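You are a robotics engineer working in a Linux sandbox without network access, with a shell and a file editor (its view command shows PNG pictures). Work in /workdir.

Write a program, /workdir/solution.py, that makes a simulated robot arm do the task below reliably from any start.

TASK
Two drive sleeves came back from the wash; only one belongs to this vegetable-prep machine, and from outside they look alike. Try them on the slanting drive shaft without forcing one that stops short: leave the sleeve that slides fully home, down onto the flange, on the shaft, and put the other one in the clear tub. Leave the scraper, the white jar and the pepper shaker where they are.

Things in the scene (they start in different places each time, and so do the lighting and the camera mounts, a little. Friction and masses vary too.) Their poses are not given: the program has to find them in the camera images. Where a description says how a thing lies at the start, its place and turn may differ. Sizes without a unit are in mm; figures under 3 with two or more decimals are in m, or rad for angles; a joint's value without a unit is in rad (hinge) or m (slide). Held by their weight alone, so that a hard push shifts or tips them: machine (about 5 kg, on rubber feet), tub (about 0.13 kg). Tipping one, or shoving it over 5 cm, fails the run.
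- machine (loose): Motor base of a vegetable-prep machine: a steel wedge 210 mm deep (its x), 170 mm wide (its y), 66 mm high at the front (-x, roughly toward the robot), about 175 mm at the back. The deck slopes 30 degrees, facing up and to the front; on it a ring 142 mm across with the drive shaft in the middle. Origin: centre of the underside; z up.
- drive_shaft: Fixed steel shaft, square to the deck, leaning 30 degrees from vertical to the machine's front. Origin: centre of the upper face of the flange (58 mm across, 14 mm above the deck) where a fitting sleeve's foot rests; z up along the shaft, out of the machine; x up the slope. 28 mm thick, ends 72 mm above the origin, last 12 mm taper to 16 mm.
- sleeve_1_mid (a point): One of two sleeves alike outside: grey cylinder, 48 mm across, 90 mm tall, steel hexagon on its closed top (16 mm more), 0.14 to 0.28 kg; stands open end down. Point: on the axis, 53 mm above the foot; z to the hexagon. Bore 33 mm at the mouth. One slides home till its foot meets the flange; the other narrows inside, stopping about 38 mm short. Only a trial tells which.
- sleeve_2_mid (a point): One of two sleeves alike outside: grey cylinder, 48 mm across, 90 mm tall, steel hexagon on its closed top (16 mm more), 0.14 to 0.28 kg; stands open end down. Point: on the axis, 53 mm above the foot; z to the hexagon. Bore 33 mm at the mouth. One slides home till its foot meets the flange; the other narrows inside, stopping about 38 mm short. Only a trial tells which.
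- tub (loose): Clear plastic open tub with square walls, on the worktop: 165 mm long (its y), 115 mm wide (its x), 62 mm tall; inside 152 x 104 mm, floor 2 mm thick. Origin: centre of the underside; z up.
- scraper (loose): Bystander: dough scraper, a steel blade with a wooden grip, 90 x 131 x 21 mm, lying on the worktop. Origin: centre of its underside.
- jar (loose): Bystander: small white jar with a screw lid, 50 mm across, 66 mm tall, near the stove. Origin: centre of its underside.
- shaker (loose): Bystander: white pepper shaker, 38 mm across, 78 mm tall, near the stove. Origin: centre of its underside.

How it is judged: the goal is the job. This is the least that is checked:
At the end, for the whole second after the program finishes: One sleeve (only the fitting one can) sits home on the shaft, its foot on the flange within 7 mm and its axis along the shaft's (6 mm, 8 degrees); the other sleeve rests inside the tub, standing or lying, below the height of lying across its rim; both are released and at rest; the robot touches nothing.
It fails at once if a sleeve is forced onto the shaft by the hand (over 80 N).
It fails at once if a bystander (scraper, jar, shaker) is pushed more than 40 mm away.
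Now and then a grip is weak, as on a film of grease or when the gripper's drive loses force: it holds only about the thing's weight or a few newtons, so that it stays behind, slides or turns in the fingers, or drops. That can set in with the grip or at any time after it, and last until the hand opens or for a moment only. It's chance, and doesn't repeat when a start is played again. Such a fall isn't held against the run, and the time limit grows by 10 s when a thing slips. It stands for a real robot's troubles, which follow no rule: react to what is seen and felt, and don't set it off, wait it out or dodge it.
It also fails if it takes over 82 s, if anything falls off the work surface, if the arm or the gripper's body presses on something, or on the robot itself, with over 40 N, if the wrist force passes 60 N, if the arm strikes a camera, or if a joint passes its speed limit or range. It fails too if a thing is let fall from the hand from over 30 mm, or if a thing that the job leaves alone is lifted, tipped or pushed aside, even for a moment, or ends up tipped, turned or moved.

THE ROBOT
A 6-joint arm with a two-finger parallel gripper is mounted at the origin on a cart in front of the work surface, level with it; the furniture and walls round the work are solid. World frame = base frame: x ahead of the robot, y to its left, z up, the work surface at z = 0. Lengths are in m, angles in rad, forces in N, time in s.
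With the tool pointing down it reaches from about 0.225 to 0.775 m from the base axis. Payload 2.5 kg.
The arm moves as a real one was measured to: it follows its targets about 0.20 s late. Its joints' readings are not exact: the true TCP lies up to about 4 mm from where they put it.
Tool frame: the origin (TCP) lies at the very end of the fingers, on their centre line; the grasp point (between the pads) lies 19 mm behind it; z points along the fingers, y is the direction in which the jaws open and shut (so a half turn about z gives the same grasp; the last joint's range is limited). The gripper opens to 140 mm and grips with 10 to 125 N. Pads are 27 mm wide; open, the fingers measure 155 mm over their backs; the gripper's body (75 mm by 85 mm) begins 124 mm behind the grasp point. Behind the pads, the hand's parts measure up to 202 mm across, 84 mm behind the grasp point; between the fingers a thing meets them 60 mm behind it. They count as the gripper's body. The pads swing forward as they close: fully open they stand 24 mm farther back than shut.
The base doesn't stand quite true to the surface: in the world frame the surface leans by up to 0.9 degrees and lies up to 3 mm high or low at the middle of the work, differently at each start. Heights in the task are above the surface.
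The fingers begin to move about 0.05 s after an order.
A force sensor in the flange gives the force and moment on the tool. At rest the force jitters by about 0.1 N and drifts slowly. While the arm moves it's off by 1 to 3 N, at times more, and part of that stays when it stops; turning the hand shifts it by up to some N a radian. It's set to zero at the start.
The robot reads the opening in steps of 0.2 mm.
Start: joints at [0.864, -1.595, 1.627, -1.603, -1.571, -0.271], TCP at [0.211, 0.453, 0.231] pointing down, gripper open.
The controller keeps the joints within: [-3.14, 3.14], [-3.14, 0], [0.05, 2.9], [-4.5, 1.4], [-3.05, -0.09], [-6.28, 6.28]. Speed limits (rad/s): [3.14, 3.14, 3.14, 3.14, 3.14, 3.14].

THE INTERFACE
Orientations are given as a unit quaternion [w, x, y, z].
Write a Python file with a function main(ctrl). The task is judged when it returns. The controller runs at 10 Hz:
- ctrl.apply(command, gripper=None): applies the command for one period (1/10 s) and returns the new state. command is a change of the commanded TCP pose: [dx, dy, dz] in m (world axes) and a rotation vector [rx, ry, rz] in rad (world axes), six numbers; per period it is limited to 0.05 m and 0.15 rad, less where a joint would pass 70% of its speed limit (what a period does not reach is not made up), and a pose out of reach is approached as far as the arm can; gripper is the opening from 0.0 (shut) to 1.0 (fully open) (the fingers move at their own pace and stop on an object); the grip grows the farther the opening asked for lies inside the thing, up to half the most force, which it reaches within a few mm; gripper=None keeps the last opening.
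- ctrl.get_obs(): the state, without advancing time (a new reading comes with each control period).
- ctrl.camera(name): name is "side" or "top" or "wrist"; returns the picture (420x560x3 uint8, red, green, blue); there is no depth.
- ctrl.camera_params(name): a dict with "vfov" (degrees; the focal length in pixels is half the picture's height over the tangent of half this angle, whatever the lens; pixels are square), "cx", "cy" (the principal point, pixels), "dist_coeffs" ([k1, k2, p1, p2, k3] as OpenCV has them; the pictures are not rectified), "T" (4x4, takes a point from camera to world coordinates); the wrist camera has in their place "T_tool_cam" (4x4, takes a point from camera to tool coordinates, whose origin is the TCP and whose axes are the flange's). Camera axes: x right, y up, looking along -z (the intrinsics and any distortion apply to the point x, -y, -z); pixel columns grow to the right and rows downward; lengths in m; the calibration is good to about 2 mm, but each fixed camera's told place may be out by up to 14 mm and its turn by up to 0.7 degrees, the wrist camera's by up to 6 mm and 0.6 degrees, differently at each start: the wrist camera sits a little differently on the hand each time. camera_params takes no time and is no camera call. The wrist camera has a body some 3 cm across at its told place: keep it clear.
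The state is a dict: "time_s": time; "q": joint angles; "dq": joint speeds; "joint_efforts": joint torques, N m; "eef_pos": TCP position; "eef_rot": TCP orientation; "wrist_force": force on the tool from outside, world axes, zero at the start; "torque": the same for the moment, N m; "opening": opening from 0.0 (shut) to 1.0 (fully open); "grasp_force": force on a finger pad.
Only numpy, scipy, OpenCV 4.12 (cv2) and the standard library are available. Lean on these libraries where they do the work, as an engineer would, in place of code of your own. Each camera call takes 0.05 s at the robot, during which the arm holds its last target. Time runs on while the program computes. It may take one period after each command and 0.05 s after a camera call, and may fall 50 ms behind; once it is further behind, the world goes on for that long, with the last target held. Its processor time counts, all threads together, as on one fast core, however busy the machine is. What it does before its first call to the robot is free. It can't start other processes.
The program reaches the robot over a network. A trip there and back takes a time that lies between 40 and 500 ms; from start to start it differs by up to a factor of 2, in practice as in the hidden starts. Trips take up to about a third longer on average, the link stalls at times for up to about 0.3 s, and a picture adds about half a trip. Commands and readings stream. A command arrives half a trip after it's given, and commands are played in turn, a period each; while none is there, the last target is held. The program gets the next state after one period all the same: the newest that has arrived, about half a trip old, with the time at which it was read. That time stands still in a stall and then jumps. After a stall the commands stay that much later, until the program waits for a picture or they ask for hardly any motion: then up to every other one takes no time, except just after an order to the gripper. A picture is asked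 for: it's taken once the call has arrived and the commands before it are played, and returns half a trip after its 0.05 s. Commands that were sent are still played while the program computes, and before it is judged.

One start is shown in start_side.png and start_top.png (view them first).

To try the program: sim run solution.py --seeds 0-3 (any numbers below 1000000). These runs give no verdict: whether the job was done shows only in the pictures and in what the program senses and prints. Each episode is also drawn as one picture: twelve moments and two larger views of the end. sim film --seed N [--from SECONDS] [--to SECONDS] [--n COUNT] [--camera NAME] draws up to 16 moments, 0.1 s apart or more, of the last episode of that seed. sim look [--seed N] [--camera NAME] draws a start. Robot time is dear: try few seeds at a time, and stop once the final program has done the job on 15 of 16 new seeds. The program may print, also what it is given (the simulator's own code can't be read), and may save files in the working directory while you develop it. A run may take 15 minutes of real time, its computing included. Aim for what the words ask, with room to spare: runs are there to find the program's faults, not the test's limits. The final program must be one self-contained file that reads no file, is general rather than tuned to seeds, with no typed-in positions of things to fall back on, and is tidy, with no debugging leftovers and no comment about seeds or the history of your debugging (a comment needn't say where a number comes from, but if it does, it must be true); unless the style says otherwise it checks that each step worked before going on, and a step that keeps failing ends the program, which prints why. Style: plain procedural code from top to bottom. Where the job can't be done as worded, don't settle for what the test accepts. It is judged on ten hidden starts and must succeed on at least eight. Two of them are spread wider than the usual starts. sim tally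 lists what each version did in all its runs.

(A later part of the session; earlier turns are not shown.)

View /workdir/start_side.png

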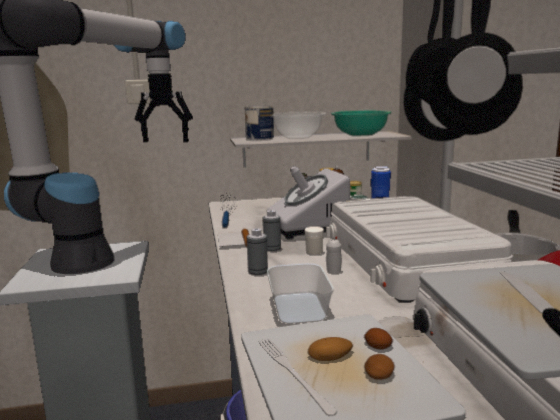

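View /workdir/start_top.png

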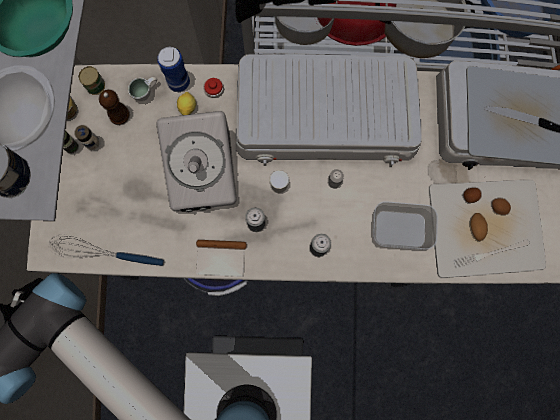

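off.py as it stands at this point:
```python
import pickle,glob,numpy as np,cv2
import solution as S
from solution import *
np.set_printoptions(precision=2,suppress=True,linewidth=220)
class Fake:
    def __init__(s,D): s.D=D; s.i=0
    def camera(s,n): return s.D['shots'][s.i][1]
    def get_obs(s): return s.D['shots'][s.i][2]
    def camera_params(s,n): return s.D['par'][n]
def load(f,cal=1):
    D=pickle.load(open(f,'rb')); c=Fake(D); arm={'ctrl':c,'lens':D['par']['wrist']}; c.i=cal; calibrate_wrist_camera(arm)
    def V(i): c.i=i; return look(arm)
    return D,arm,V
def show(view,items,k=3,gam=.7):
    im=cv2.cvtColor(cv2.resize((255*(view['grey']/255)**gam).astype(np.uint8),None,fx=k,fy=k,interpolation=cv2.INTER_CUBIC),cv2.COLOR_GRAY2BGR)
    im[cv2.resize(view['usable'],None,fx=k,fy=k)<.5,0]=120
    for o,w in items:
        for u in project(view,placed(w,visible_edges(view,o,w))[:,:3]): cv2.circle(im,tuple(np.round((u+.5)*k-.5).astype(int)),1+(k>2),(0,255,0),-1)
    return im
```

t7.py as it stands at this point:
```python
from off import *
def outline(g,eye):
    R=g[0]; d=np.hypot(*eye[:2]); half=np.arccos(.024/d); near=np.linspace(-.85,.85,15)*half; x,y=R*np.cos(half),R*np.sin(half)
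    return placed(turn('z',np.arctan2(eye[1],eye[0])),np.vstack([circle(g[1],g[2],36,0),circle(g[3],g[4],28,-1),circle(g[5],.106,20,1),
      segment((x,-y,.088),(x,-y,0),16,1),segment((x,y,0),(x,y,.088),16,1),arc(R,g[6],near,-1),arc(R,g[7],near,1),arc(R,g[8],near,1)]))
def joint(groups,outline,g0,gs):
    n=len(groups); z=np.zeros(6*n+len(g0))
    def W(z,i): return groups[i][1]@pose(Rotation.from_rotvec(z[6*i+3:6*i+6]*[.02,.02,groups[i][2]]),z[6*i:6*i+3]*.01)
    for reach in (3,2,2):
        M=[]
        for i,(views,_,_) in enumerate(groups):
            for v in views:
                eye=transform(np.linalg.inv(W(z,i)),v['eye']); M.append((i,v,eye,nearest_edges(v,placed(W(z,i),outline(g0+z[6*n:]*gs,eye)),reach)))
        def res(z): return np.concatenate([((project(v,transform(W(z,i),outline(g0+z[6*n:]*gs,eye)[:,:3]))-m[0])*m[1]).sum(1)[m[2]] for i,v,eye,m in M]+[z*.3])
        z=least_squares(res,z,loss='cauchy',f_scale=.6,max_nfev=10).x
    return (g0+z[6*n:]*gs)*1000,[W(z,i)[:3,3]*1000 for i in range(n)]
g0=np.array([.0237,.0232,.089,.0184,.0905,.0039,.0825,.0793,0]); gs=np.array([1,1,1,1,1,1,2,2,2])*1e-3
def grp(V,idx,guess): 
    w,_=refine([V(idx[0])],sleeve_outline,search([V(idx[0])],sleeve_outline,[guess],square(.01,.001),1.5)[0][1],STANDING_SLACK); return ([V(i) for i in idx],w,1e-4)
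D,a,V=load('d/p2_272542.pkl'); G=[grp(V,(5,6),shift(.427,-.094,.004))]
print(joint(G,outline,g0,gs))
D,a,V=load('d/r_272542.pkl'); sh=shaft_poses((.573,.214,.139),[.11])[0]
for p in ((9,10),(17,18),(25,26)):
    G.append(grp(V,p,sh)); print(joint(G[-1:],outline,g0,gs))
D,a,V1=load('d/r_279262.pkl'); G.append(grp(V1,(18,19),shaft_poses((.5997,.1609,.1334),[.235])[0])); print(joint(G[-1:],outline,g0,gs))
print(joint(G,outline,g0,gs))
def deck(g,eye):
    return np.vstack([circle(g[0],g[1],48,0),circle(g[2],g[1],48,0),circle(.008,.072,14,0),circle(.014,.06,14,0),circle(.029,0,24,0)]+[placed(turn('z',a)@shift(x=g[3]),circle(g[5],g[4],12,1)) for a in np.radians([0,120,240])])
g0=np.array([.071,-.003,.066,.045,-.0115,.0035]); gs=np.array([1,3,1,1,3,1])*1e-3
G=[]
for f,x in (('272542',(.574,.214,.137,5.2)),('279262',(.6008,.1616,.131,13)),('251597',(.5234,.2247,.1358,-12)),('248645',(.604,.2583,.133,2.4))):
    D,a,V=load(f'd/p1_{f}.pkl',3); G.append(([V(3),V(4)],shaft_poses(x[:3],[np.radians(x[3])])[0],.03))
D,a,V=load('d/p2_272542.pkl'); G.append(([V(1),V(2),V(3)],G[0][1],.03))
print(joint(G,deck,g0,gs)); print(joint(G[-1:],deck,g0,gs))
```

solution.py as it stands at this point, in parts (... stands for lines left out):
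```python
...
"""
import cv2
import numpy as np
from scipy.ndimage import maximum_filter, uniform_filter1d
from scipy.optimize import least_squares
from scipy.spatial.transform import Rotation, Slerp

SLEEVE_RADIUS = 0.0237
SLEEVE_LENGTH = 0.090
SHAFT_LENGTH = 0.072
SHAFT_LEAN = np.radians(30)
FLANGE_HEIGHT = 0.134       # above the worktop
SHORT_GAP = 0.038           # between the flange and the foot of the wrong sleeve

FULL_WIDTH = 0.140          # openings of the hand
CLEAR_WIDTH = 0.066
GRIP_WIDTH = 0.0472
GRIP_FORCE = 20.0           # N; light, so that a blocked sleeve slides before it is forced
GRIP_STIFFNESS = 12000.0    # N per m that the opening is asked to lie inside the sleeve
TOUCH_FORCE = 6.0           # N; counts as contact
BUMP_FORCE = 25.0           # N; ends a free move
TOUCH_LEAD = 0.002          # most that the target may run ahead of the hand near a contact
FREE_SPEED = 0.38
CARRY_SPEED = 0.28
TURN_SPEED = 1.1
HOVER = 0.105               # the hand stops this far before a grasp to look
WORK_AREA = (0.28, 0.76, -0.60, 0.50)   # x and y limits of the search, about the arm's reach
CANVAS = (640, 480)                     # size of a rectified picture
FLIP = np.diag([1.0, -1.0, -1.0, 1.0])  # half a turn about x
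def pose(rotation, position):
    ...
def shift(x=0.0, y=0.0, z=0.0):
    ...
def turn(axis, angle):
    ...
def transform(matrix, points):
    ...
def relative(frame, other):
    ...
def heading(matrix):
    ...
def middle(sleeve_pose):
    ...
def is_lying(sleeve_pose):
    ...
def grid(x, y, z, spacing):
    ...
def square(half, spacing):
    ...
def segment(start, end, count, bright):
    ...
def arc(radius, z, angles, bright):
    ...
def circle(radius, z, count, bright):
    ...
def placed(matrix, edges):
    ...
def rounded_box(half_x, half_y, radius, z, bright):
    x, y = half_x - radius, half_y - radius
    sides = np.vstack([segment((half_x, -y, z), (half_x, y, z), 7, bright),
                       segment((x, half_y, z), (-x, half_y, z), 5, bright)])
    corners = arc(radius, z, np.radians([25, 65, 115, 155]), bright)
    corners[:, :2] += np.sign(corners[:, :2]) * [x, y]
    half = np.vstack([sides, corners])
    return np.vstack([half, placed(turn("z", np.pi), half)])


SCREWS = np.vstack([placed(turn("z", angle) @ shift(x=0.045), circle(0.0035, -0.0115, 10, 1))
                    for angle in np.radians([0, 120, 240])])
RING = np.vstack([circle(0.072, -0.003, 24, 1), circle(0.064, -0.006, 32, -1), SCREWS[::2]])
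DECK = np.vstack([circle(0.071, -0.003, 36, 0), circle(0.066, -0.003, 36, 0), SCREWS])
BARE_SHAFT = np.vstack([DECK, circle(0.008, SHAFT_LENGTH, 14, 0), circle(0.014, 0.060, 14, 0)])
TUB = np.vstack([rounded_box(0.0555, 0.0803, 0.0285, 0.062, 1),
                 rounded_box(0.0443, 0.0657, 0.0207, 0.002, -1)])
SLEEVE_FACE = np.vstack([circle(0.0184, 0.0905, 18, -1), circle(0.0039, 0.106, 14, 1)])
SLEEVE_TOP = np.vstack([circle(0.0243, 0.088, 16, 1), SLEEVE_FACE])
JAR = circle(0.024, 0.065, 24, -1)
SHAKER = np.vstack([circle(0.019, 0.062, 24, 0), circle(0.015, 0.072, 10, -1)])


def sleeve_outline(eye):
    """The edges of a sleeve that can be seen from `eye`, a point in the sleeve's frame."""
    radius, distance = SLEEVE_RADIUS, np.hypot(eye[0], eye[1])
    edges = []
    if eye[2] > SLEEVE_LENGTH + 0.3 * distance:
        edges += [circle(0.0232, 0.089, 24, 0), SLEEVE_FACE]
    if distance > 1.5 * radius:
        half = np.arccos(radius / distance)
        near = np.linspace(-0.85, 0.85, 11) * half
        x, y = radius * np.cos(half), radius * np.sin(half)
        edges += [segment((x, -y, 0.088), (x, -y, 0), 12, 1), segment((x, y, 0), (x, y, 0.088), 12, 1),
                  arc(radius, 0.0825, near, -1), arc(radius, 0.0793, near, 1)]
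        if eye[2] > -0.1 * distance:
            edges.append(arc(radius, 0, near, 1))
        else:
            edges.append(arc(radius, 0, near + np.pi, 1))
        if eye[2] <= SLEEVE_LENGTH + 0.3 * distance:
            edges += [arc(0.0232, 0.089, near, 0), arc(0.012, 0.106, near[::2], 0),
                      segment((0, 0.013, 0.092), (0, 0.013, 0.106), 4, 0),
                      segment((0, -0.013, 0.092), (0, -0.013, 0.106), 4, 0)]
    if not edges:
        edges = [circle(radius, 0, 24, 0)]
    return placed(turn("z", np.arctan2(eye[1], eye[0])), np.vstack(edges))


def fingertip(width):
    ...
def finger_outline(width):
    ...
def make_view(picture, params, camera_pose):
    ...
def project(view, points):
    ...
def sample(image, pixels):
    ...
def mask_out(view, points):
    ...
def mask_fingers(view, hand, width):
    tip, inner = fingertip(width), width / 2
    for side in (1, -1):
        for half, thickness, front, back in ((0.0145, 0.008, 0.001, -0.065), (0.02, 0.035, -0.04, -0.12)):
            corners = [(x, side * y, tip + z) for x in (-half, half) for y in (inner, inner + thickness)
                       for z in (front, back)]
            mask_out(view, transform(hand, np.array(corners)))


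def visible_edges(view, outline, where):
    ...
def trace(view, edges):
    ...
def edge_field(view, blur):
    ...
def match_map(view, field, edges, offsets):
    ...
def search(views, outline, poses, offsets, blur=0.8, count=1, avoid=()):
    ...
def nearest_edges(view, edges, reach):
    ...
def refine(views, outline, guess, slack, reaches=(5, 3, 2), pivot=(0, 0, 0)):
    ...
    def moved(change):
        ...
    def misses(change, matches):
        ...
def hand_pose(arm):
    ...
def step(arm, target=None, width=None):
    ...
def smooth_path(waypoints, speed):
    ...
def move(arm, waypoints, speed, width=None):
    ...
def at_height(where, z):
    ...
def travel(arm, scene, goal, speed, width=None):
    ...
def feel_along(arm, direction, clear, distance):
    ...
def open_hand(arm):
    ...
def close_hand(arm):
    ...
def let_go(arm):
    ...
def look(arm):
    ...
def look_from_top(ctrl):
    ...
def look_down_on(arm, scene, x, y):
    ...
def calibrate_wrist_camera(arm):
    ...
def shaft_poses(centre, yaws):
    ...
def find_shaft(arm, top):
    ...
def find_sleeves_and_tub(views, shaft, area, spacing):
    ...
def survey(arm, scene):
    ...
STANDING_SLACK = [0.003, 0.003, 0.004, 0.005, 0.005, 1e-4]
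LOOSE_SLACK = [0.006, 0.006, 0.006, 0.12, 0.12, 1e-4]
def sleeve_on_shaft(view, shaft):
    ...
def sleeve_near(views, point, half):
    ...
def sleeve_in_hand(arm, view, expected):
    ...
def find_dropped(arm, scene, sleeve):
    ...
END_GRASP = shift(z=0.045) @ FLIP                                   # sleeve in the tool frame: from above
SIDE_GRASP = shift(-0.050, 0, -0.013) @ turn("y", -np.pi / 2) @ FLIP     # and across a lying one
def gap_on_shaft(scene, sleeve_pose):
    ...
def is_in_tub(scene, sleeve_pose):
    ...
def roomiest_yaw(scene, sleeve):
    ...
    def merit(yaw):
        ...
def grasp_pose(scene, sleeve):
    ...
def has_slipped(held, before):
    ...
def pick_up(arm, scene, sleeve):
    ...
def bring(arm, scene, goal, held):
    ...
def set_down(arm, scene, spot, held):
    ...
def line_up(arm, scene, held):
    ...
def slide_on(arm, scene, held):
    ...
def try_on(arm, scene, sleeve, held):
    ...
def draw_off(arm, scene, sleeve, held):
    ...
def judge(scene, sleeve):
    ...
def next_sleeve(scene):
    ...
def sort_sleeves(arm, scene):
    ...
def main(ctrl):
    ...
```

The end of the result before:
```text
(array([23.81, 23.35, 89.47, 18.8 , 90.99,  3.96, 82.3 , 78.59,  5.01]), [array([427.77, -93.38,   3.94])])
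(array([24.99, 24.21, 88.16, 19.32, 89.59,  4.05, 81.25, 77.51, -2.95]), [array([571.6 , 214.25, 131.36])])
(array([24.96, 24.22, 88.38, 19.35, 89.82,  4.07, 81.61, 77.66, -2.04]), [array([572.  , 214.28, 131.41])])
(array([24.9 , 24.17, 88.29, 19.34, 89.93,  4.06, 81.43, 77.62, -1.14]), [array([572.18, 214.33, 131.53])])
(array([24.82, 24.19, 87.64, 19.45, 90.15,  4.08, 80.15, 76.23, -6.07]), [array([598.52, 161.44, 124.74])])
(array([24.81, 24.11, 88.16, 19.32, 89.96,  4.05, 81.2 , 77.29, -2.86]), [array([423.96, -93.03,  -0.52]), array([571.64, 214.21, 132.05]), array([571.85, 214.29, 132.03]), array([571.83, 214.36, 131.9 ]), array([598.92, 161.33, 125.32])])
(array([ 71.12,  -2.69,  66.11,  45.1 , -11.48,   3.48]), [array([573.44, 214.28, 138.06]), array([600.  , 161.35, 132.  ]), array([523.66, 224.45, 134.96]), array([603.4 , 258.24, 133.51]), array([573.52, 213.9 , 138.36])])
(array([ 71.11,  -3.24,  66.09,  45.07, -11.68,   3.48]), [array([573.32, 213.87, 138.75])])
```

```bash
cd /workdir; python3 - <<'E'
s=open('t7.py').read()
s=s[:s.index("D,a,V=load('d/p2_272542.pkl'); G=")]
s+='''
g0=np.array([.0238,.0234,.089,.0188,.091,.004,.0823,.0786,0.002])
G=[]
D,a,V=load('d/p2_272542.pkl'); G.append(grp(V,(5,6,3,4),shift(.427,-.094,.004)))
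D,a,V=load('d/r_272542.pkl'); G.append(grp(V,(5,3,4),shift(.427,-.094,.004)))
D,a,V=load('d/r_279262.pkl'); G.append(grp(V,(5,3,4),shift(.485,-.011,.0))); G.append(grp(V,(14,3,4),shift(.556,-.196,.0)))
D,a,V=load('d/p1_251597.pkl',3); G.append(grp(V,(7,5,6),shift(.57,-.088,.0)));G.append(grp(V,(7,6),shift(.405,-.245,.0)))
for g in G: print(joint([g],outline,g0,gs))
print(joint(G,outline,g0,gs))
D,a,V=load('d/p1_272542.pkl',3); v=V(7); w=grp(V,(7,),shift(.427,-.094,.004))[1]
u=(project(v,middle(w))*8).astype(int); a=show(v,[(sleeve_outline,w)],8)[u[1]-500:u[1]+500,u[0]-450:u[0]+450]
D,_,V=load('d/p1_279262.pkl',3); v=V(7); w=grp(V,(7,),shift(.485,-.011,.0))[1]
u=(project(v,middle(w))*8).astype(int); b=show(v,[(sleeve_outline,w)],8)[u[1]-500:u[1]+500,u[0]-450:u[0]+450]
cv2.imwrite('m.png',np.hstack([a,b]))
'''
open('t8.py','w').write(s)
E
python3 t8.py
```

View /workdir/m.png

```text
(array([23.99, 23.35, 89.03, 18.71, 90.73,  3.91, 83.17, 78.73,  1.94]), [array([427.05, -93.28,   4.25])])
(array([23.98, 23.43, 88.96, 18.67, 91.02,  3.88, 91.79, 76.15,  0.31]), [array([427.01, -93.4 ,   2.94])])
(array([23.84, 23.45, 89.37, 18.67, 91.63,  3.93, 91.8 , 75.47, -2.33]), [array([484.45, -10.9 ,   0.53])])
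(array([23.77, 23.33, 89.36, 18.6 , 91.34,  3.95, 91.77, 75.19,  1.68]), [array([ 556.11, -196.1 ,    1.45])])
(array([23.88, 23.17, 89.92, 18.57, 91.82,  3.86, 92.71, 76.26,  1.19]), [array([570.16, -87.57,  -0.63])])
(array([24.17, 23.35, 88.81, 18.61, 90.87,  3.92, 82.86, 78.18,  0.91]), [array([ 414.79, -249.31,   -2.43])])
(array([23.92, 23.35, 89.13, 18.67, 91.02,  3.91, 91.69, 76.1 ,  0.74]), [array([426.92, -93.25,   4.04]), array([427.05, -93.41,   2.87]), array([484.43, -10.98,   0.64]), array([ 556.11, -196.15,    1.69]), array([570.16, -87.56,  -0.21]), array([ 415.1 , -249.4 ,   -2.54])])
```

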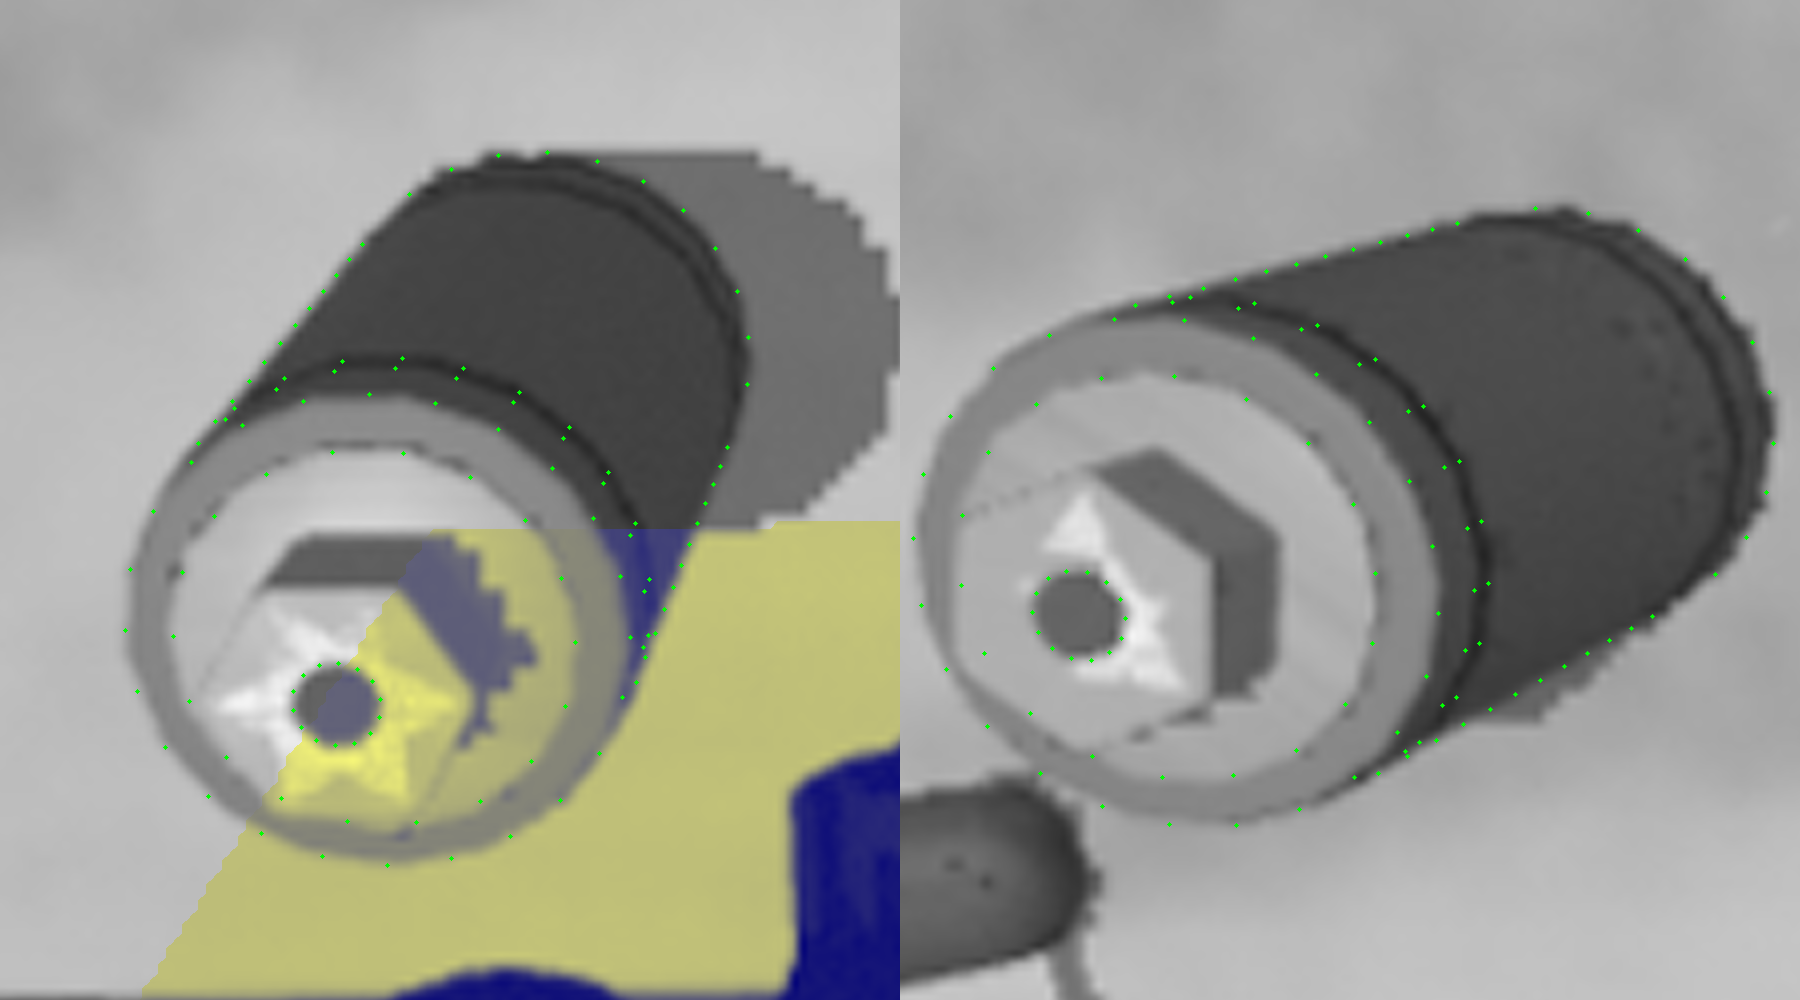

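```bash
cd /workdir; python3 - <<'E'
s=open('solution.py').read()
for a,b in [("SLEEVE_RADIUS = 0.0237","SLEEVE_RADIUS = 0.0239"),("circle(0.0184, 0.0905, 18, -1)","circle(0.0187, 0.091, 18, -1)"),("0.0232","0.0234"),("0.0825, near","0.0828, near"),("0.0793, near","0.0784, near"),
 ("arc(radius, 0, near, 1)","arc(radius, 0.001, near, 1)"),("(0.02, 0.035, -0.04, -0.12)","(0.016, 0.028, -0.045, -0.12)")]:
    assert a in s; s=s.replace(a,b)
open('solution.py','w').write(s)
E
cat solution.py wrap.py > dev.py; sim run dev.py --seeds 2-7; grep -hE "slide_on|sleeve_on_shaft|survey|set_down|pick_up" $(ls -t d/r_*.txt | head -6) | cut -c1-150
```

```text
seed 2: ran (49.33 s, 2.09 s of it while the program computed)
  peaks (forces smoothed over 0.04 s; joint_speed as a share of its limit): {'wrist_N': 33.31, 'joint_speed': 0.4}
  printed:
    tag 251597
    trial: short
    trial: home
    done: one sleeve is home on the shaft, the other is in the tub
seed 3: ran (52.08 s, 2.15 s of it while the program computed)
  peaks (forces smoothed over 0.04 s; joint_speed as a share of its limit): {'wrist_N': 19.46, 'joint_speed': 0.36}
  printed:
    tag 248645
    trial: short
    the sleeve didn't come up with the hand
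    trial: home
    done: one sleeve is home on the shaft, the other is in the tub
seed 4: stopped at 82.00 s: out of time (82.0 s, 1.83 s of it while the program computed)
  peaks (forces smoothed over 0.04 s; joint_speed as a share of its limit): {'wrist_N': 49.91, 'joint_speed': 0.42}
  printed:
    tag 278039
    trial: jammed
    trial: jammed
    trial: jammed
seed 5: ran (39.01 s, 1.87 s of it while the program computed)
  peaks (forces smoothed over 0.04 s; joint_speed as a share of its limit): {'wrist_N': 18.71, 'joint_speed': 0.49}
  printed:
    tag 243216
    trial: home
    done: one sleeve is home on the shaft, the other is in the tub
seed 6: stopped at 82.00 s: out of time (82.0 s, 2.05 s of it while the program computed)
  peaks (forces smoothed over 0.04 s; joint_speed as a share of its limit): {'wrist_N': 49.75, 'joint_speed': 0.36}
  printed:
    tag 262232
    trial: jammed
    trial: jammed
seed 7: ran (49.34 s, 1.82 s of it while the program computed)
  peaks (forces smoothed over 0.04 s; joint_speed as a share of its limit): {'wrist_N': 15.88, 'joint_speed': 0.48}
  printed:
    tag 251652
    trial: short
    trial: home
    done: one sleeve is home on the shaft, the other is in the tub
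seed 2 drawn, picture: /workdir/pics/film_14_2.png
seed 3 drawn, picture: /workdir/pics/film_14_3.png
seed 4 drawn, picture: /workdir/pics/film_14_4.png
seed 5 drawn, picture: /workdir/pics/film_14_5.png
seed 6 drawn, picture: /workdir/pics/film_14_6.png
seed 7 drawn, picture: /workdir/pics/film_14_7.png
6 run
  8.0 #4 survey None g0[ 577.5 -114.7  502.5 -507.2  547.5 -182.2]
 13.6 #6 pick_up <[-0.  -0.6 44.7] z[  0.5   0.5 -57.3]> g21
 29.1 #14 slide_on (jammed, <[-4.6 -0.5 40.4] z[  3.    0.4 -57.2]>) g22 F[ 7.1 -6.6  2.1] hand_in_shaft<[ 0.6 -0.5 53.8] z[  1.4  -0.5 -57.3]>
 38.5 #18 set_down <[601.6  29.5   4.5] z[ 0.4 -0.4 57.3]> g0
 43.3 #20 pick_up <[-0.2 -0.6 45.6] z[  0.5   0.5 -57.3]> g21
 58.5 #28 slide_on (jammed, <[-4.6 -0.5 41.7] z[  2.9   0.4 -57.2]>) g22 F[ 7.1 -5.8  2.1] hand_in_shaft<[ 0.8 -0.5 55.2] z[  1.5  -0.5 -57.3]>
 67.5 #32 set_down <[601.4  29.4   4.6] z[ 0.4 -0.4 57.3]> g0
 72.5 #34 pick_up <[-0.2 -0.6 45.9] z[  0.6   0.5 -57.3]> g21
  8.3 #4 survey None g0[ 612.5 -110.   535.  -517.5  607.5 -245. ]
 13.3 #6 pick_up <[-0.2 -0.  45.5] z[  0.4   0.  -57.3]> g18
 27.1 #14 slide_on (jammed, <[-1.7  0.8 43.3] z[  1.5  -0.5 -57.3]>) g19 F[ 3.9  4.7 -0.4] hand_in_shaft<[ 0.9 -0.7 93.9] z[  0.5   0.  -57.3]>
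 36.5 #18 set_down <[523.5  -2.    5.3] z[ 0.2  0.  57.3]> g0
 40.5 #20 pick_up <[-0.4  0.  45.6] z[  0.4   0.  -57.3]> g18
 54.3 #28 slide_on (jammed, <[-1.2  0.8 44.3] z[  1.1  -0.6 -57.3]>) g19 F[ 3.6  4.3 -1.5] hand_in_shaft<[ 1.  -0.5 93.9] z[  0.5  -0.  -57.3]>
 63.5 #32 set_down <[523.5  -1.9   5.1] z[ 0.2 -0.  57.3]> g0
 66.5 #34 pick_up <[-0.3  0.  45.9] z[  0.3   0.  -57.3]> g18
 80.8 #42 slide_on (jammed, <[-1.3  0.8 44.7] z[  1.2  -0.6 -57.3]>) g18 F[ 2.5  4.3 -2. ] hand_in_shaft<[ 1.  -0.7 94. ] z[  0.4   0.  -57.3]>
  8.2 #4 survey None g0[ 565.  -107.5  560.  -522.5  607.5 -200. ]
 13.4 #6 pick_up <[-0.6 -0.7 45.2] z[ -0.6   0.5 -57.3]> g12
 20.8 #9 slide_on (short, <[-1.3 -0.3 45.1] z[ -0.1   0.3 -57.3]>) g11 F[-2.9 -4.4  0.6] hand_in_shaft<[ 1.  -0.5 83.8] z[ -0.5  -0.5 -57.3]>
 31.1 #13 set_down <[ 537.7 -341.     3.4] z[-0.6 -0.6 57.3]> g0
 35.9 #15 pick_up <[-0.6 -0.6 45.6] z[ -0.6   0.4 -57.3]> g20
 46.1 #18 slide_on (home, <[-0.7 -0.7 45.5] z[ -0.6   0.5 -57.3]>) g20 F[-2.3 -3.5 -0.6] hand_in_shaft<[ 1.  -0.2 46.4] z[ -0.6  -0.4 -57.3]>
 47.7 #19 sleeve_on_shaft <[578.5 326.2 141.5] z[-28.7   2.9  49.5]> g0
  7.8 #4 survey None g0[ 610.  -104.5  502.5 -544.5  572.5 -269.5]
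 12.4 #6 pick_up <[-0.5 -0.3 45.9] z[ -1.1   0.3 -57.3]> g13
 20.4 #9 slide_on (short, <[-1.1 -0.2 46.2] z[ -0.7   0.2 -57.3]>) g13 F[-1.7 -3.2  0.8] hand_in_shaft<[ 1.4 -0.3 84.5] z[ -1.1  -0.3 -57.3]>
 30.3 #13 set_down <[ 441.4 -342.7   -0.3] z[-1.  -0.2 57.3]> g0
 36.4 #15 pick_up None g0
 39.6 #17 pick_up <[-0.4 -0.3 46. ] z[ -1.    0.3 -57.3]> g21
 48.9 #20 slide_on (home, <[-2.1 -0.4 46.3] z[ -0.    0.3 -57.3]>) g21 F[-0.2 -1.4 -0.8] hand_in_shaft<[ 2.  -0.  47.1] z[ -0.   -0.3 -57.3]>
 50.5 #21 sleeve_on_shaft <[600.3 257.6 135. ] z[-29.4  -1.8  49.1]> g0
  8.0 #4 survey None g0[ 540.    30.7  510.  -154.3  647.5 -349.3]
 13.1 #6 pick_up <[-0.5 -0.5 45.4] z[ -0.4   0.4 -57.3]> g21
 21.0 #9 slide_on (short, <[-0.6 -0.4 45.2] z[ -0.3   0.3 -57.3]>) g21 F[-3.7 -3.2 -0.9] hand_in_shaft<[ 0.7 -0.4 84.4] z[ -0.4  -0.4 -57.3]>
 31.3 #13 set_down <[ 541.6 -293.3    2.1] z[-0.3 -0.4 57.3]> g0
 35.9 #15 pick_up <[-0.6 -0.5 45.5] z[ -0.4   0.5 -57.3]> g19
 46.1 #18 slide_on (home, <[-0.7 -0.6 45.5] z[ -0.3   0.5 -57.3]>) g19 F[-3.1 -1.  -1.7] hand_in_shaft<[ 0.7 -0.2 46.4] z[ -0.4  -0.5 -57.3]>
 47.7 #19 sleeve_on_shaft <[521.1 225.  135.7] z[-28.3   5.   49.6]> g0
  8.3 #4 survey None g0[ 597.5  -85.   527.5 -552.5  472.5 -347.5]
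 13.4 #6 pick_up <[-0.5 -0.8 45.6] z[ -0.1   0.5 -57.3]> g21
 23.1 #9 slide_on (home, <[-0.5 -0.8 45.1] z[ -0.    0.5 -57.3]>) g21 F[ 0.  -0.9 -0.9] hand_in_shaft<[ 0.5 -0.3 46.1] z[ -0.1  -0.5 -57.3]>
 24.8 #10 sleeve_on_shaft <[519.7 284.6 138.1] z[-28.4   2.2  49.7]> g0
 30.7 #12 pick_up <[-0.5 -0.6 45.6] z[ -0.1   0.4 -57.3]> g21
 37.2 #14 set_down <[ 573.4 -265.3    1.3] z[-0.2 -0.6 57.3]> g0
```

```bash
cd /workdir; head -60 d/r_278039.txt; echo; head -60 d/r_262232.txt; grep -A14 "set_down" d/r_248645.txt | head -30
```

View /workdir/pics/film_14_4.png

```text
  0.3 #0 search ((0.629, <[555. 280. 134.] z[-28.4   4.   49.6]>)) g0
  2.7 #1 search ((0.865, <[ 2.  -0.8  0. ] z[ 0.   0.  57.3]>)) g0
  2.7 #1 refine (<[ 1.5 -0.9  3.5] z[-0.  -0.1 57.3]>, 1.000) g0
  2.8 #2 search ((0.620, <[565. 284. 134.] z[-28.4   4.   49.6]>)) g0
  2.9 #2 search ((0.668, <[567.5 285.3 129. ] z[-27.9   6.4  49.6]>)) g0
  2.9 #2 refine (<[568.9 285.  127. ] z[-28.4   6.5  49.3]>, 0.638) g0
  2.9 #2 find_shaft (<[568.9 285.  127. ] z[-28.4   6.5  49.3]>, [0. 0. 0.]) g0
  3.2 #2 search ((0.545, <[ 460. -336.    0.] z[ 0.   0.  57.3]>)) g0
  3.4 #2 search ((0.454, <[ 528. -194.    0.] z[ 0.   0.  57.3]>), (0.447, <[510.   0.   0.] z[ 0.   0.  57.3]>)) g0
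  7.7 #4 search ((0.705, <[ 478. -342.    0.] z[ 0.   0.  57.3]>)) g0
  8.0 #4 search ((0.511, <[ 544. -198.    0.] z[ 0.   0.  57.3]>), (0.492, <[524.  -2.   0.] z[ 0.   0.  57.3]>)) g0
  8.0 #4 refine (<[ 543.9 -199.     2.1] z[ 0.2  0.1 57.3]>, 0.889) g0
  8.0 #4 refine (<[523.2  -2.2  -0.3] z[ 0.4  0.5 57.3]>, 0.898) g0
  8.0 #4 refine (<[ 477.6 -343.2    2.6] z[-0.   0.  57.3]>, 1.000) g0
  8.2 #4 search ((0.592, <[ 612.5 -110.     0. ] z[ 0.   0.  57.3]>)) g0
  8.3 #4 search ((0.506, <[ 535.  -517.5    0. ] z[ 0.   0.  57.3]>), (0.402, <[ 607.5 -245.     0. ] z[ 0.   0.  57.3]>)) g0
  8.3 #4 survey None g0[ 612.5 -110.   535.  -517.5  607.5 -245. ]
  8.3 #4 roomiest_yaw 0.000 g0
 10.5 #5 search ((0.581, <[522.2  -2.2  -0.3] z[ 0.4  0.5 57.3]>)) g0
 10.5 #5 refine (<[522.5  -1.7   4.9] z[ 0.3  0.1 57.3]>, 0.885) g0
 10.5 #5 roomiest_yaw 0.000 g0
 12.4 #5 close_hand True g18
 13.3 #6 refine (<[522.1  -1.6  24.1] z[ 0.4 -0.1 57.3]>, 1.000) g18
 13.3 #6 sleeve_in_hand <[-0.2 -0.  45.5] z[  0.4   0.  -57.3]> g18
 13.3 #6 pick_up <[-0.2 -0.  45.5] z[  0.4   0.  -57.3]> g18
 16.3 #7 refine (<[525.  294.9 202.5] z[-28.4   6.6  49.3]>, 0.978) g18
 16.3 #7 sleeve_in_hand <[-0.3  0.1 45.5] z[  0.4  -0.  -57.3]> g18
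 16.3 #7 refine (<[568.8 284.9 127.1] z[-28.4   6.6  49.3]>, 0.644) g18
 16.6 #7 line_up <[-0.3  0.1 45.5] z[  0.4  -0.  -57.3]> g18
 18.6 #7 feel_along True g22 F[-23.   -0.7  27.9] hand_in_shaft<[ 2.4 -0.  90.7] z[  0.7   0.1 -57.3]>
 18.8 #8 refine (<[545.8 289.1 168.4] z[-28.1   7.   49.5]>, 0.955) g19
 18.8 #8 sleeve_in_hand <[-0.8  0.8 44.7] z[  0.8  -0.6 -57.3]> g19
 20.0 #8 feel_along True g21 F[-19.7   0.4  24.8] hand_in_shaft<[ 2.3 -0.2 90.8] z[  0.7   0.1 -57.3]>
 20.1 #9 refine (<[545.7 289.  168.6] z[-28.1   7.   49.5]>, 0.955) g19
 20.1 #9 sleeve_in_hand <[-0.8  0.7 44.6] z[  0.8  -0.5 -57.3]> g19
 21.2 #9 feel_along True g22 F[-22.    0.1  27.7] hand_in_shaft<[ 2.4 -0.1 90.6] z[  0.7   0.1 -57.3]>
 21.4 #10 refine (<[545.7 289.  168.6] z[-28.    7.   49.5]>, 0.955) g19
 21.4 #10 sleeve_in_hand <[-1.   0.8 44.4] z[  0.9  -0.5 -57.3]> g19
 22.5 #10 feel_along True g22 F[-22.1   0.4  27.9] hand_in_shaft<[ 2.5 -0.1 90.6] z[  0.7   0.1 -57.3]>
 22.7 #11 refine (<[545.8 289.  168.4] z[-28.    7.1  49.5]>, 0.943) g19
 22.7 #11 sleeve_in_hand <[-0.9  0.8 44.6] z[  0.8  -0.6 -57.3]> g19
 23.8 #11 feel_along True g22 F[-20.7  -0.   26.1] hand_in_shaft<[ 2.4 -0.1 90.6] z[  0.7   0.1 -57.3]>
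 23.9 #12 refine (<[545.8 288.9 168.6] z[-28.    7.   49.5]>, 0.954) g19
 23.9 #12 sleeve_in_hand <[-0.9  0.8 44.3] z[  0.9  -0.6 -57.3]> g19
 25.0 #12 feel_along True g22 F[-22.8   0.1  29. ] hand_in_shaft<[ 2.6 -0.1 90.3] z[  0.8   0.1 -57.3]>
 25.1 #13 refine (<[545.8 288.9 168.2] z[-27.9   7.   49.6]>, 0.954) g19
 25.1 #13 sleeve_in_hand <[-1.2  0.8 44.4] z[  1.1  -0.6 -57.3]> g19
 26.4 #13 feel_along True g23 F[-29.1  -0.1  37.6] hand_in_shaft<[ 3.  -0.1 89.3] z[  0.8   0.1 -57.3]>
 26.6 #14 refine (<[545.4 288.9 168.4] z[-27.5   6.9  49.8]>, 0.954) g20
 26.6 #14 sleeve_in_hand <[-1.7  0.8 43.3] z[  1.5  -0.5 -57.3]> g20
 27.1 #14 slide_on (jammed, <[-1.7  0.8 43.3] z[  1.5  -0.5 -57.3]>) g19 F[ 3.9  4.7 -0.4] hand_in_shaft<[ 0.9 -0.7 93.9] z[  0.5   0.  -57.3]>
 27.9 #15 refine (<[538.8 290.6 176.5] z[-27.3   6.8  49.9]>, 0.908) g19
 27.9 #15 sleeve_in_hand <[-1.7  0.5 43.5] z[  1.5  -0.4 -57.3]> g19
 29.1 #16 refine (<[521.1 294.7 204.8] z[-26.8   6.7  50.2]>, 0.955) g19
 29.1 #16 sleeve_in_hand <[-2.5  0.5 43.6] z[  2.1  -0.4 -57.3]> g19
 29.1 #16 draw_off <[-2.5  0.5 43.6] z[  2.1  -0.4 -57.3]> g19
 31.9 #17 refine (<[523.2  -2.   89.7] z[ 0.4  0.4 57.3]>, 1.000) g19
 31.9 #17 sleeve_in_hand <[-2.3  0.5 43.6] z[  2.   -0.4 -57.3]> g19
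 34.5 #17 feel_along True g21 F[-5.3  5.4 23. ] hand_in_shaft<[ -27.3 -288.6  -79.3] z[-27.6   0.8 -50.2]>
 36.4 #18 search ((0.504, <[523.6  -1.7   0. ] z[ 0.   0.  57.3]>)) g0

  0.3 #0 search ((0.524, <[615. 240. 134.] z[-28.4   4.   49.6]>)) g0
  2.8 #1 search ((0.654, <[-0.8  1.3  0. ] z[ 0.   0.  57.3]>)) g0
  2.8 #1 refine (<[-0.   0.9 -5.5] z[-0.  -0.  57.3]>, 1.000) g0
  2.9 #2 search ((0.585, <[617. 246. 134.] z[-28.4   4.   49.6]>)) g0
  3.0 #2 search ((0.682, <[620.8 244.8 129. ] z[-28.6   1.5  49.6]>)) g0
  3.0 #2 refine (<[622.  244.8 128. ] z[-29.2   1.4  49.3]>, 0.692) g0
  3.0 #2 find_shaft (<[622.  244.8 128. ] z[-29.2   1.4  49.3]>, [0. 0. 0.]) g0
  3.3 #2 search ((0.481, <[ 460. -276.    0.] z[ 0.   0.  57.3]>)) g0
  3.5 #2 search ((0.444, <[ 470. -102.    0.] z[ 0.   0.  57.3]>), (0.431, <[598.  24.   0.] z[ 0.   0.  57.3]>)) g0
  7.2 #4 search ((0.527, <[ 460.  -271.2    0. ] z[ 0.   0.  57.3]>)) g0
  7.7 #4 search ((0.480, <[472.  -97.2   0. ] z[ 0.   0.  57.3]>), (0.458, <[600.   28.8   0. ] z[ 0.   0.  57.3]>)) g0
  7.7 #4 refine (<[472.  -96.2  -0.8] z[ 0.5 -0.1 57.3]>, 0.876) g0
  7.7 #4 refine (<[600.7  29.1  -2. ] z[ 0.5 -0.2 57.3]>, 0.889) g0
  7.7 #4 refine (<[ 462.5 -269.5   -1.5] z[ 0.  -0.  57.3]>, 0.911) g0
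  7.8 #4 search ((0.413, <[ 577.5 -114.7    0. ] z[ 0.   0.  57.3]>)) g0
  8.0 #4 search ((0.515, <[ 502.5 -507.2    0. ] z[ 0.   0.  57.3]>), (0.392, <[ 547.5 -182.2    0. ] z[ 0.   0.  57.3]>)) g0
  8.0 #4 survey None g0[ 577.5 -114.7  502.5 -507.2  547.5 -182.2]
  8.0 #4 roomiest_yaw 0.000 g0
 10.2 #5 search ((0.622, <[597.7  28.1  -2. ] z[ 0.5 -0.2 57.3]>)) g0
 10.2 #5 refine (<[598.3  28.    3.9] z[ 0.5 -0.4 57.3]>, 0.894) g0
 10.2 #5 roomiest_yaw 0.000 g0
 12.6 #5 close_hand True g21
 13.6 #6 refine (<[598.1  28.6  23.9] z[ 0.6 -0.5 57.3]>, 0.966) g21
 13.6 #6 sleeve_in_hand <[-0.  -0.6 44.7] z[  0.5   0.5 -57.3]> g21
 13.6 #6 pick_up <[-0.  -0.6 44.7] z[  0.5   0.5 -57.3]> g21
 16.4 #7 refine (<[575.8 246.9 202.6] z[-28.4   1.4  49.7]>, 0.966) g21
 16.4 #7 sleeve_in_hand <[-1.4 -0.6 44.8] z[  1.4   0.4 -57.3]> g21
 16.4 #7 refine (<[622.1 244.7 127.9] z[-29.2   1.4  49.3]>, 0.640) g21
 16.8 #7 line_up <[-1.4 -0.6 44.8] z[  1.4   0.4 -57.3]> g21
 20.9 #7 feel_along False g21 F[ 3.4 -5.1  1.6] hand_in_shaft<[ 0.  -0.3 75.4] z[  1.4  -0.4 -57.3]>
 21.1 #8 refine (<[607.  245.3 154.1] z[-29.5   1.4  49.1]>, 0.978) g21
 21.1 #8 sleeve_in_hand <[-0.8 -0.6 44.7] z[  1.    0.5 -57.3]> g21
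 22.3 #8 feel_along True g23 F[-13.   -8.1  23.7] hand_in_shaft<[ 2.5  0.  53.9] z[  1.7  -0.4 -57.3]>
 22.5 #9 refine (<[615.2 245.1 136.4] z[-28.    1.3  50. ]>, 0.966) g21
 22.5 #9 sleeve_in_hand <[-3.6 -0.6 43.8] z[  2.9   0.4 -57.2]> g21
 23.6 #9 feel_along True g23 F[-18.4  -8.4  28.5] hand_in_shaft<[ 2.6  0.1 53. ] z[  1.7  -0.4 -57.3]>
 23.7 #10 refine (<[615.  245.1 136.4] z[-27.9   1.4  50. ]>, 0.933) g21
 23.7 #10 sleeve_in_hand <[-4.  -0.4 43. ] z[  3.    0.4 -57.2]> g21
 24.8 #10 feel_along True g23 F[-14.5  -9.   24.5] hand_in_shaft<[ 2.6  0.  52.3] z[  1.7  -0.4 -57.3]>
 24.9 #11 refine (<[615.  245.1 136.2] z[-27.9   1.3  50. ]>, 0.933) g22
 24.9 #11 sleeve_in_hand <[-4.2 -0.6 42.4] z[  3.    0.4 -57.2]> g22
 26.0 #11 feel_along True g24 F[-18.   -8.9  28.6] hand_in_shaft<[ 2.7  0.1 51.4] z[  1.8  -0.4 -57.3]>
 26.2 #12 refine (<[615.3 244.7 136.7] z[-28.6   1.5  49.7]>, 0.966) g22
 26.2 #12 sleeve_in_hand <[-3.2 -0.4 41.7] z[  2.2   0.3 -57.3]> g22
 27.3 #12 feel_along True g24 F[-17.3  -9.6  28.7] hand_in_shaft<[ 2.9  0.  51. ] z[  1.8  -0.4 -57.3]>
 27.4 #13 refine (<[614.9 244.9 136.1] z[-27.9   1.4  50. ]>, 0.943) g22
 27.4 #13 sleeve_in_hand <[-4.5 -0.3 41.1] z[  3.    0.3 -57.2]> g22
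 28.5 #13 feel_along True g24 F[-16.   -9.8  27.3] hand_in_shaft<[ 2.9 -0.1 50.2] z[  1.8  -0.4 -57.3]>
 28.7 #14 refine (<[614.9 244.9 136. ] z[-28.    1.4  50. ]>, 0.955) g22
 28.7 #14 sleeve_in_hand <[-4.6 -0.5 40.4] z[  3.    0.4 -57.2]> g22
 29.1 #14 slide_on (jammed, <[-4.6 -0.5 40.4] z[  3.    0.4 -57.2]>) g22 F[ 7.1 -6.6  2.1] hand_in_shaft<[ 0.6 -0.5 53.8] z[  1.4  -0.5 -57.3]>
 30.4 #15 refine (<[591.8 245.9 178.4] z[-29.6   1.5  49. ]>, 0.989) g22
 30.4 #15 sleeve_in_hand <[-1.6 -0.5 40.5] z[  0.9   0.4 -57.3]> g22
 31.8 #16 refine (<[569.9 247.2 205.1] z[-26.7   1.3  50.7]>, 0.966) g22
 31.8 #16 sleeve_in_hand <[-6.5 -0.5 40.4] z[  4.2   0.4 -57.1]> g22
 31.8 #16 draw_off <[-6.5 -0.5 40.4] z[  4.2   0.4 -57.1]> g22
 34.2 #17 refine (<[601.7  29.1  88.1] z[-0.2 -0.2 57.3]>, 0.944) g22
 34.2 #17 sleeve_in_hand <[-5.3 -0.5 40.3] z[  3.5   0.4 -57.2]> g22
 36.4 #17 feel_along True g24 F[-1.6 -4.4 21.4] hand_in_shaft<[ -46.  -217.3  -68. ] z[-26.5  -0.4 -50.8]>
 38.4 #18 search ((0.514, <[601.2  28.9   0. ] z[ 0.   0.  57.3]>)) g0
 30.3 #13 set_down <[ 441.4 -342.7   -0.3] z[-1.  -0.2 57.3]> g0
 30.3 #13 roomiest_yaw 0.087 g0
 32.1 #14 search ((0.630, <[ 545.4 -161.    -4.7] z[-1.  -0.3 57.3]>)) g0
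 32.1 #14 refine (<[ 546.1 -160.4   -0.1] z[-1.1 -0.4 57.3]>, 0.938) g0
 32.1 #14 roomiest_yaw 0.000 g0
 34.0 #14 close_hand True g19
 34.8 #15 refine (<[ 549.1 -161.    19.9] z[-1.5  0.1 57.3]>, 0.253) g7
 34.9 #15 search ((0.637, <[ 546.1 -160.4    0.6] z[ 0.  -0.  57.3]>)) g7
 34.9 #15 refine (<[ 547.4 -159.9    0.3] z[-1.  -0.4 57.3]>, 0.990) g7
 34.9 #15 sleeve_in_hand <[ 1.2 -0.5 64.3] z[ -1.    0.4 -57.3]> g7
 35.0 #15 feel_along False g7 F[ 1.  -2.  -1.2] hand_in_shaft<[ -99.6 -415.4  -19.6] z[-29.4  -0.3 -49.2]>
 36.4 #15 pick_up None g0
 36.4 #15 roomiest_yaw 0.000 g0
 36.5 #16 search ((0.652, <[ 548.1 -159.4   -0.1] z[-1.1 -0.4 57.3]>)) g0
 36.5 #16 refine (<[ 547.8 -159.5    0.8] z[-1.  -0.4 57.3]>, 0.929) g0
```

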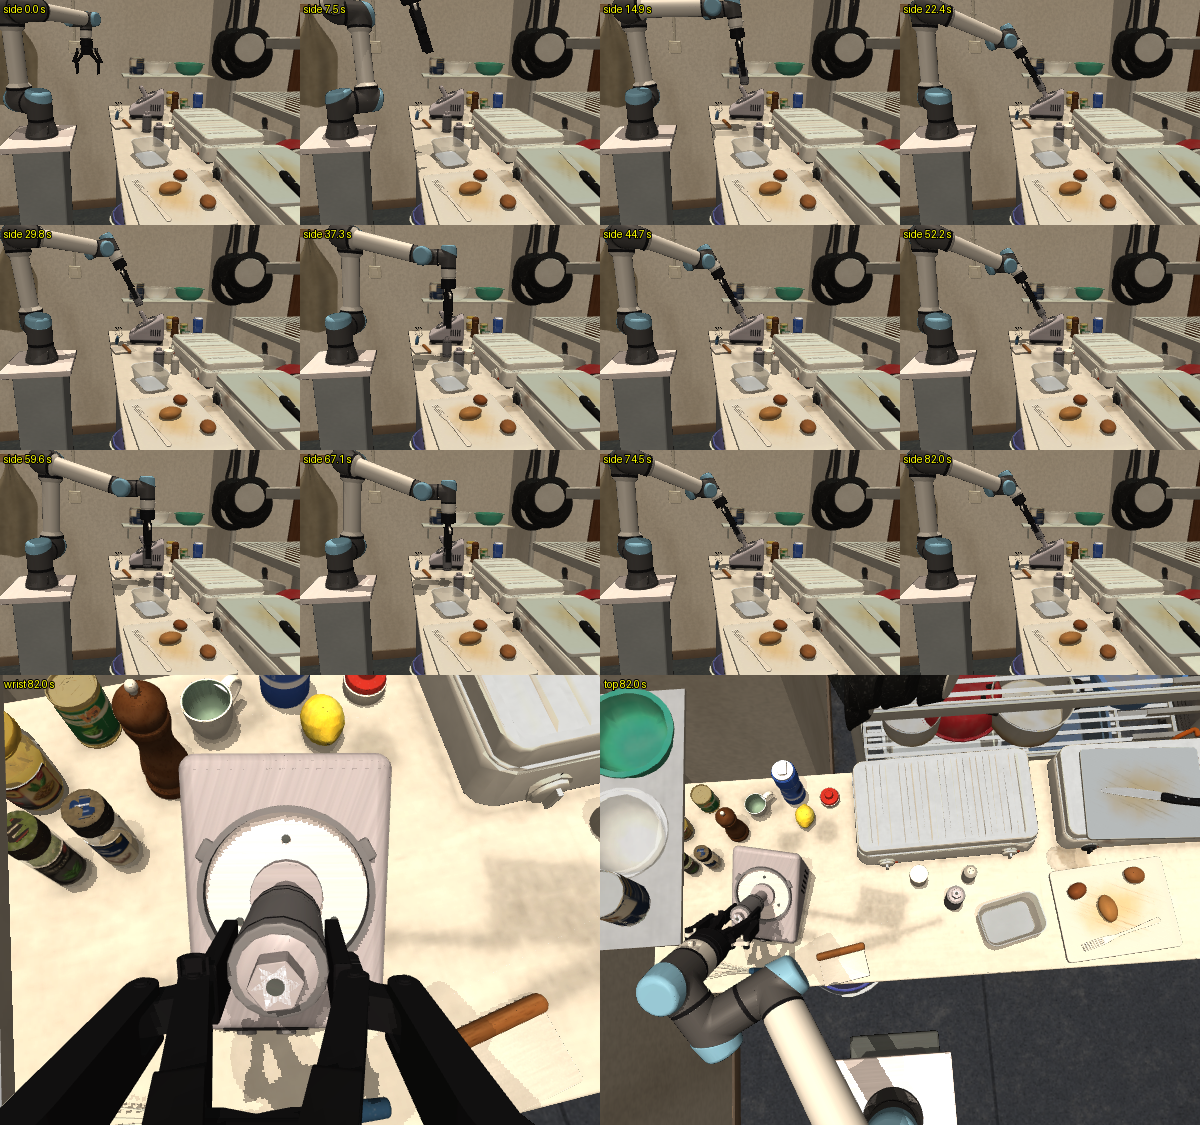

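```bash
cd /workdir; cat > t9.py <<'E'
from off import *
ims=[]
for f,x in (('278039',(.5689,.285,.127,-12.9)),('262232',(.622,.2448,.128,-2.7))):
    D,a,V=load(f'd/r_{f}.pkl'); v=V(2); w=shaft_poses(x[:3],[np.radians(x[3])])[0]
    w,s=refine([v],BARE_SHAFT,w,[0.004, 0.004, 0.005, 0.012, 0.008, 0.02],(2,)); print(w[:3,3],s)
    u=(project(v,w[:3,3])*5).astype(int); ims.append(show(v,[(BARE_SHAFT,w)],5,1)[u[1]-480:u[1]+480,u[0]-480:u[0]+480])
cv2.imwrite('m.png',np.hstack(ims))
E
python3 t9.py
```

View /workdir/m.png

```text
[0.57 0.29 0.13] 0.6615384615384615
[0.62 0.24 0.13] 0.7
```

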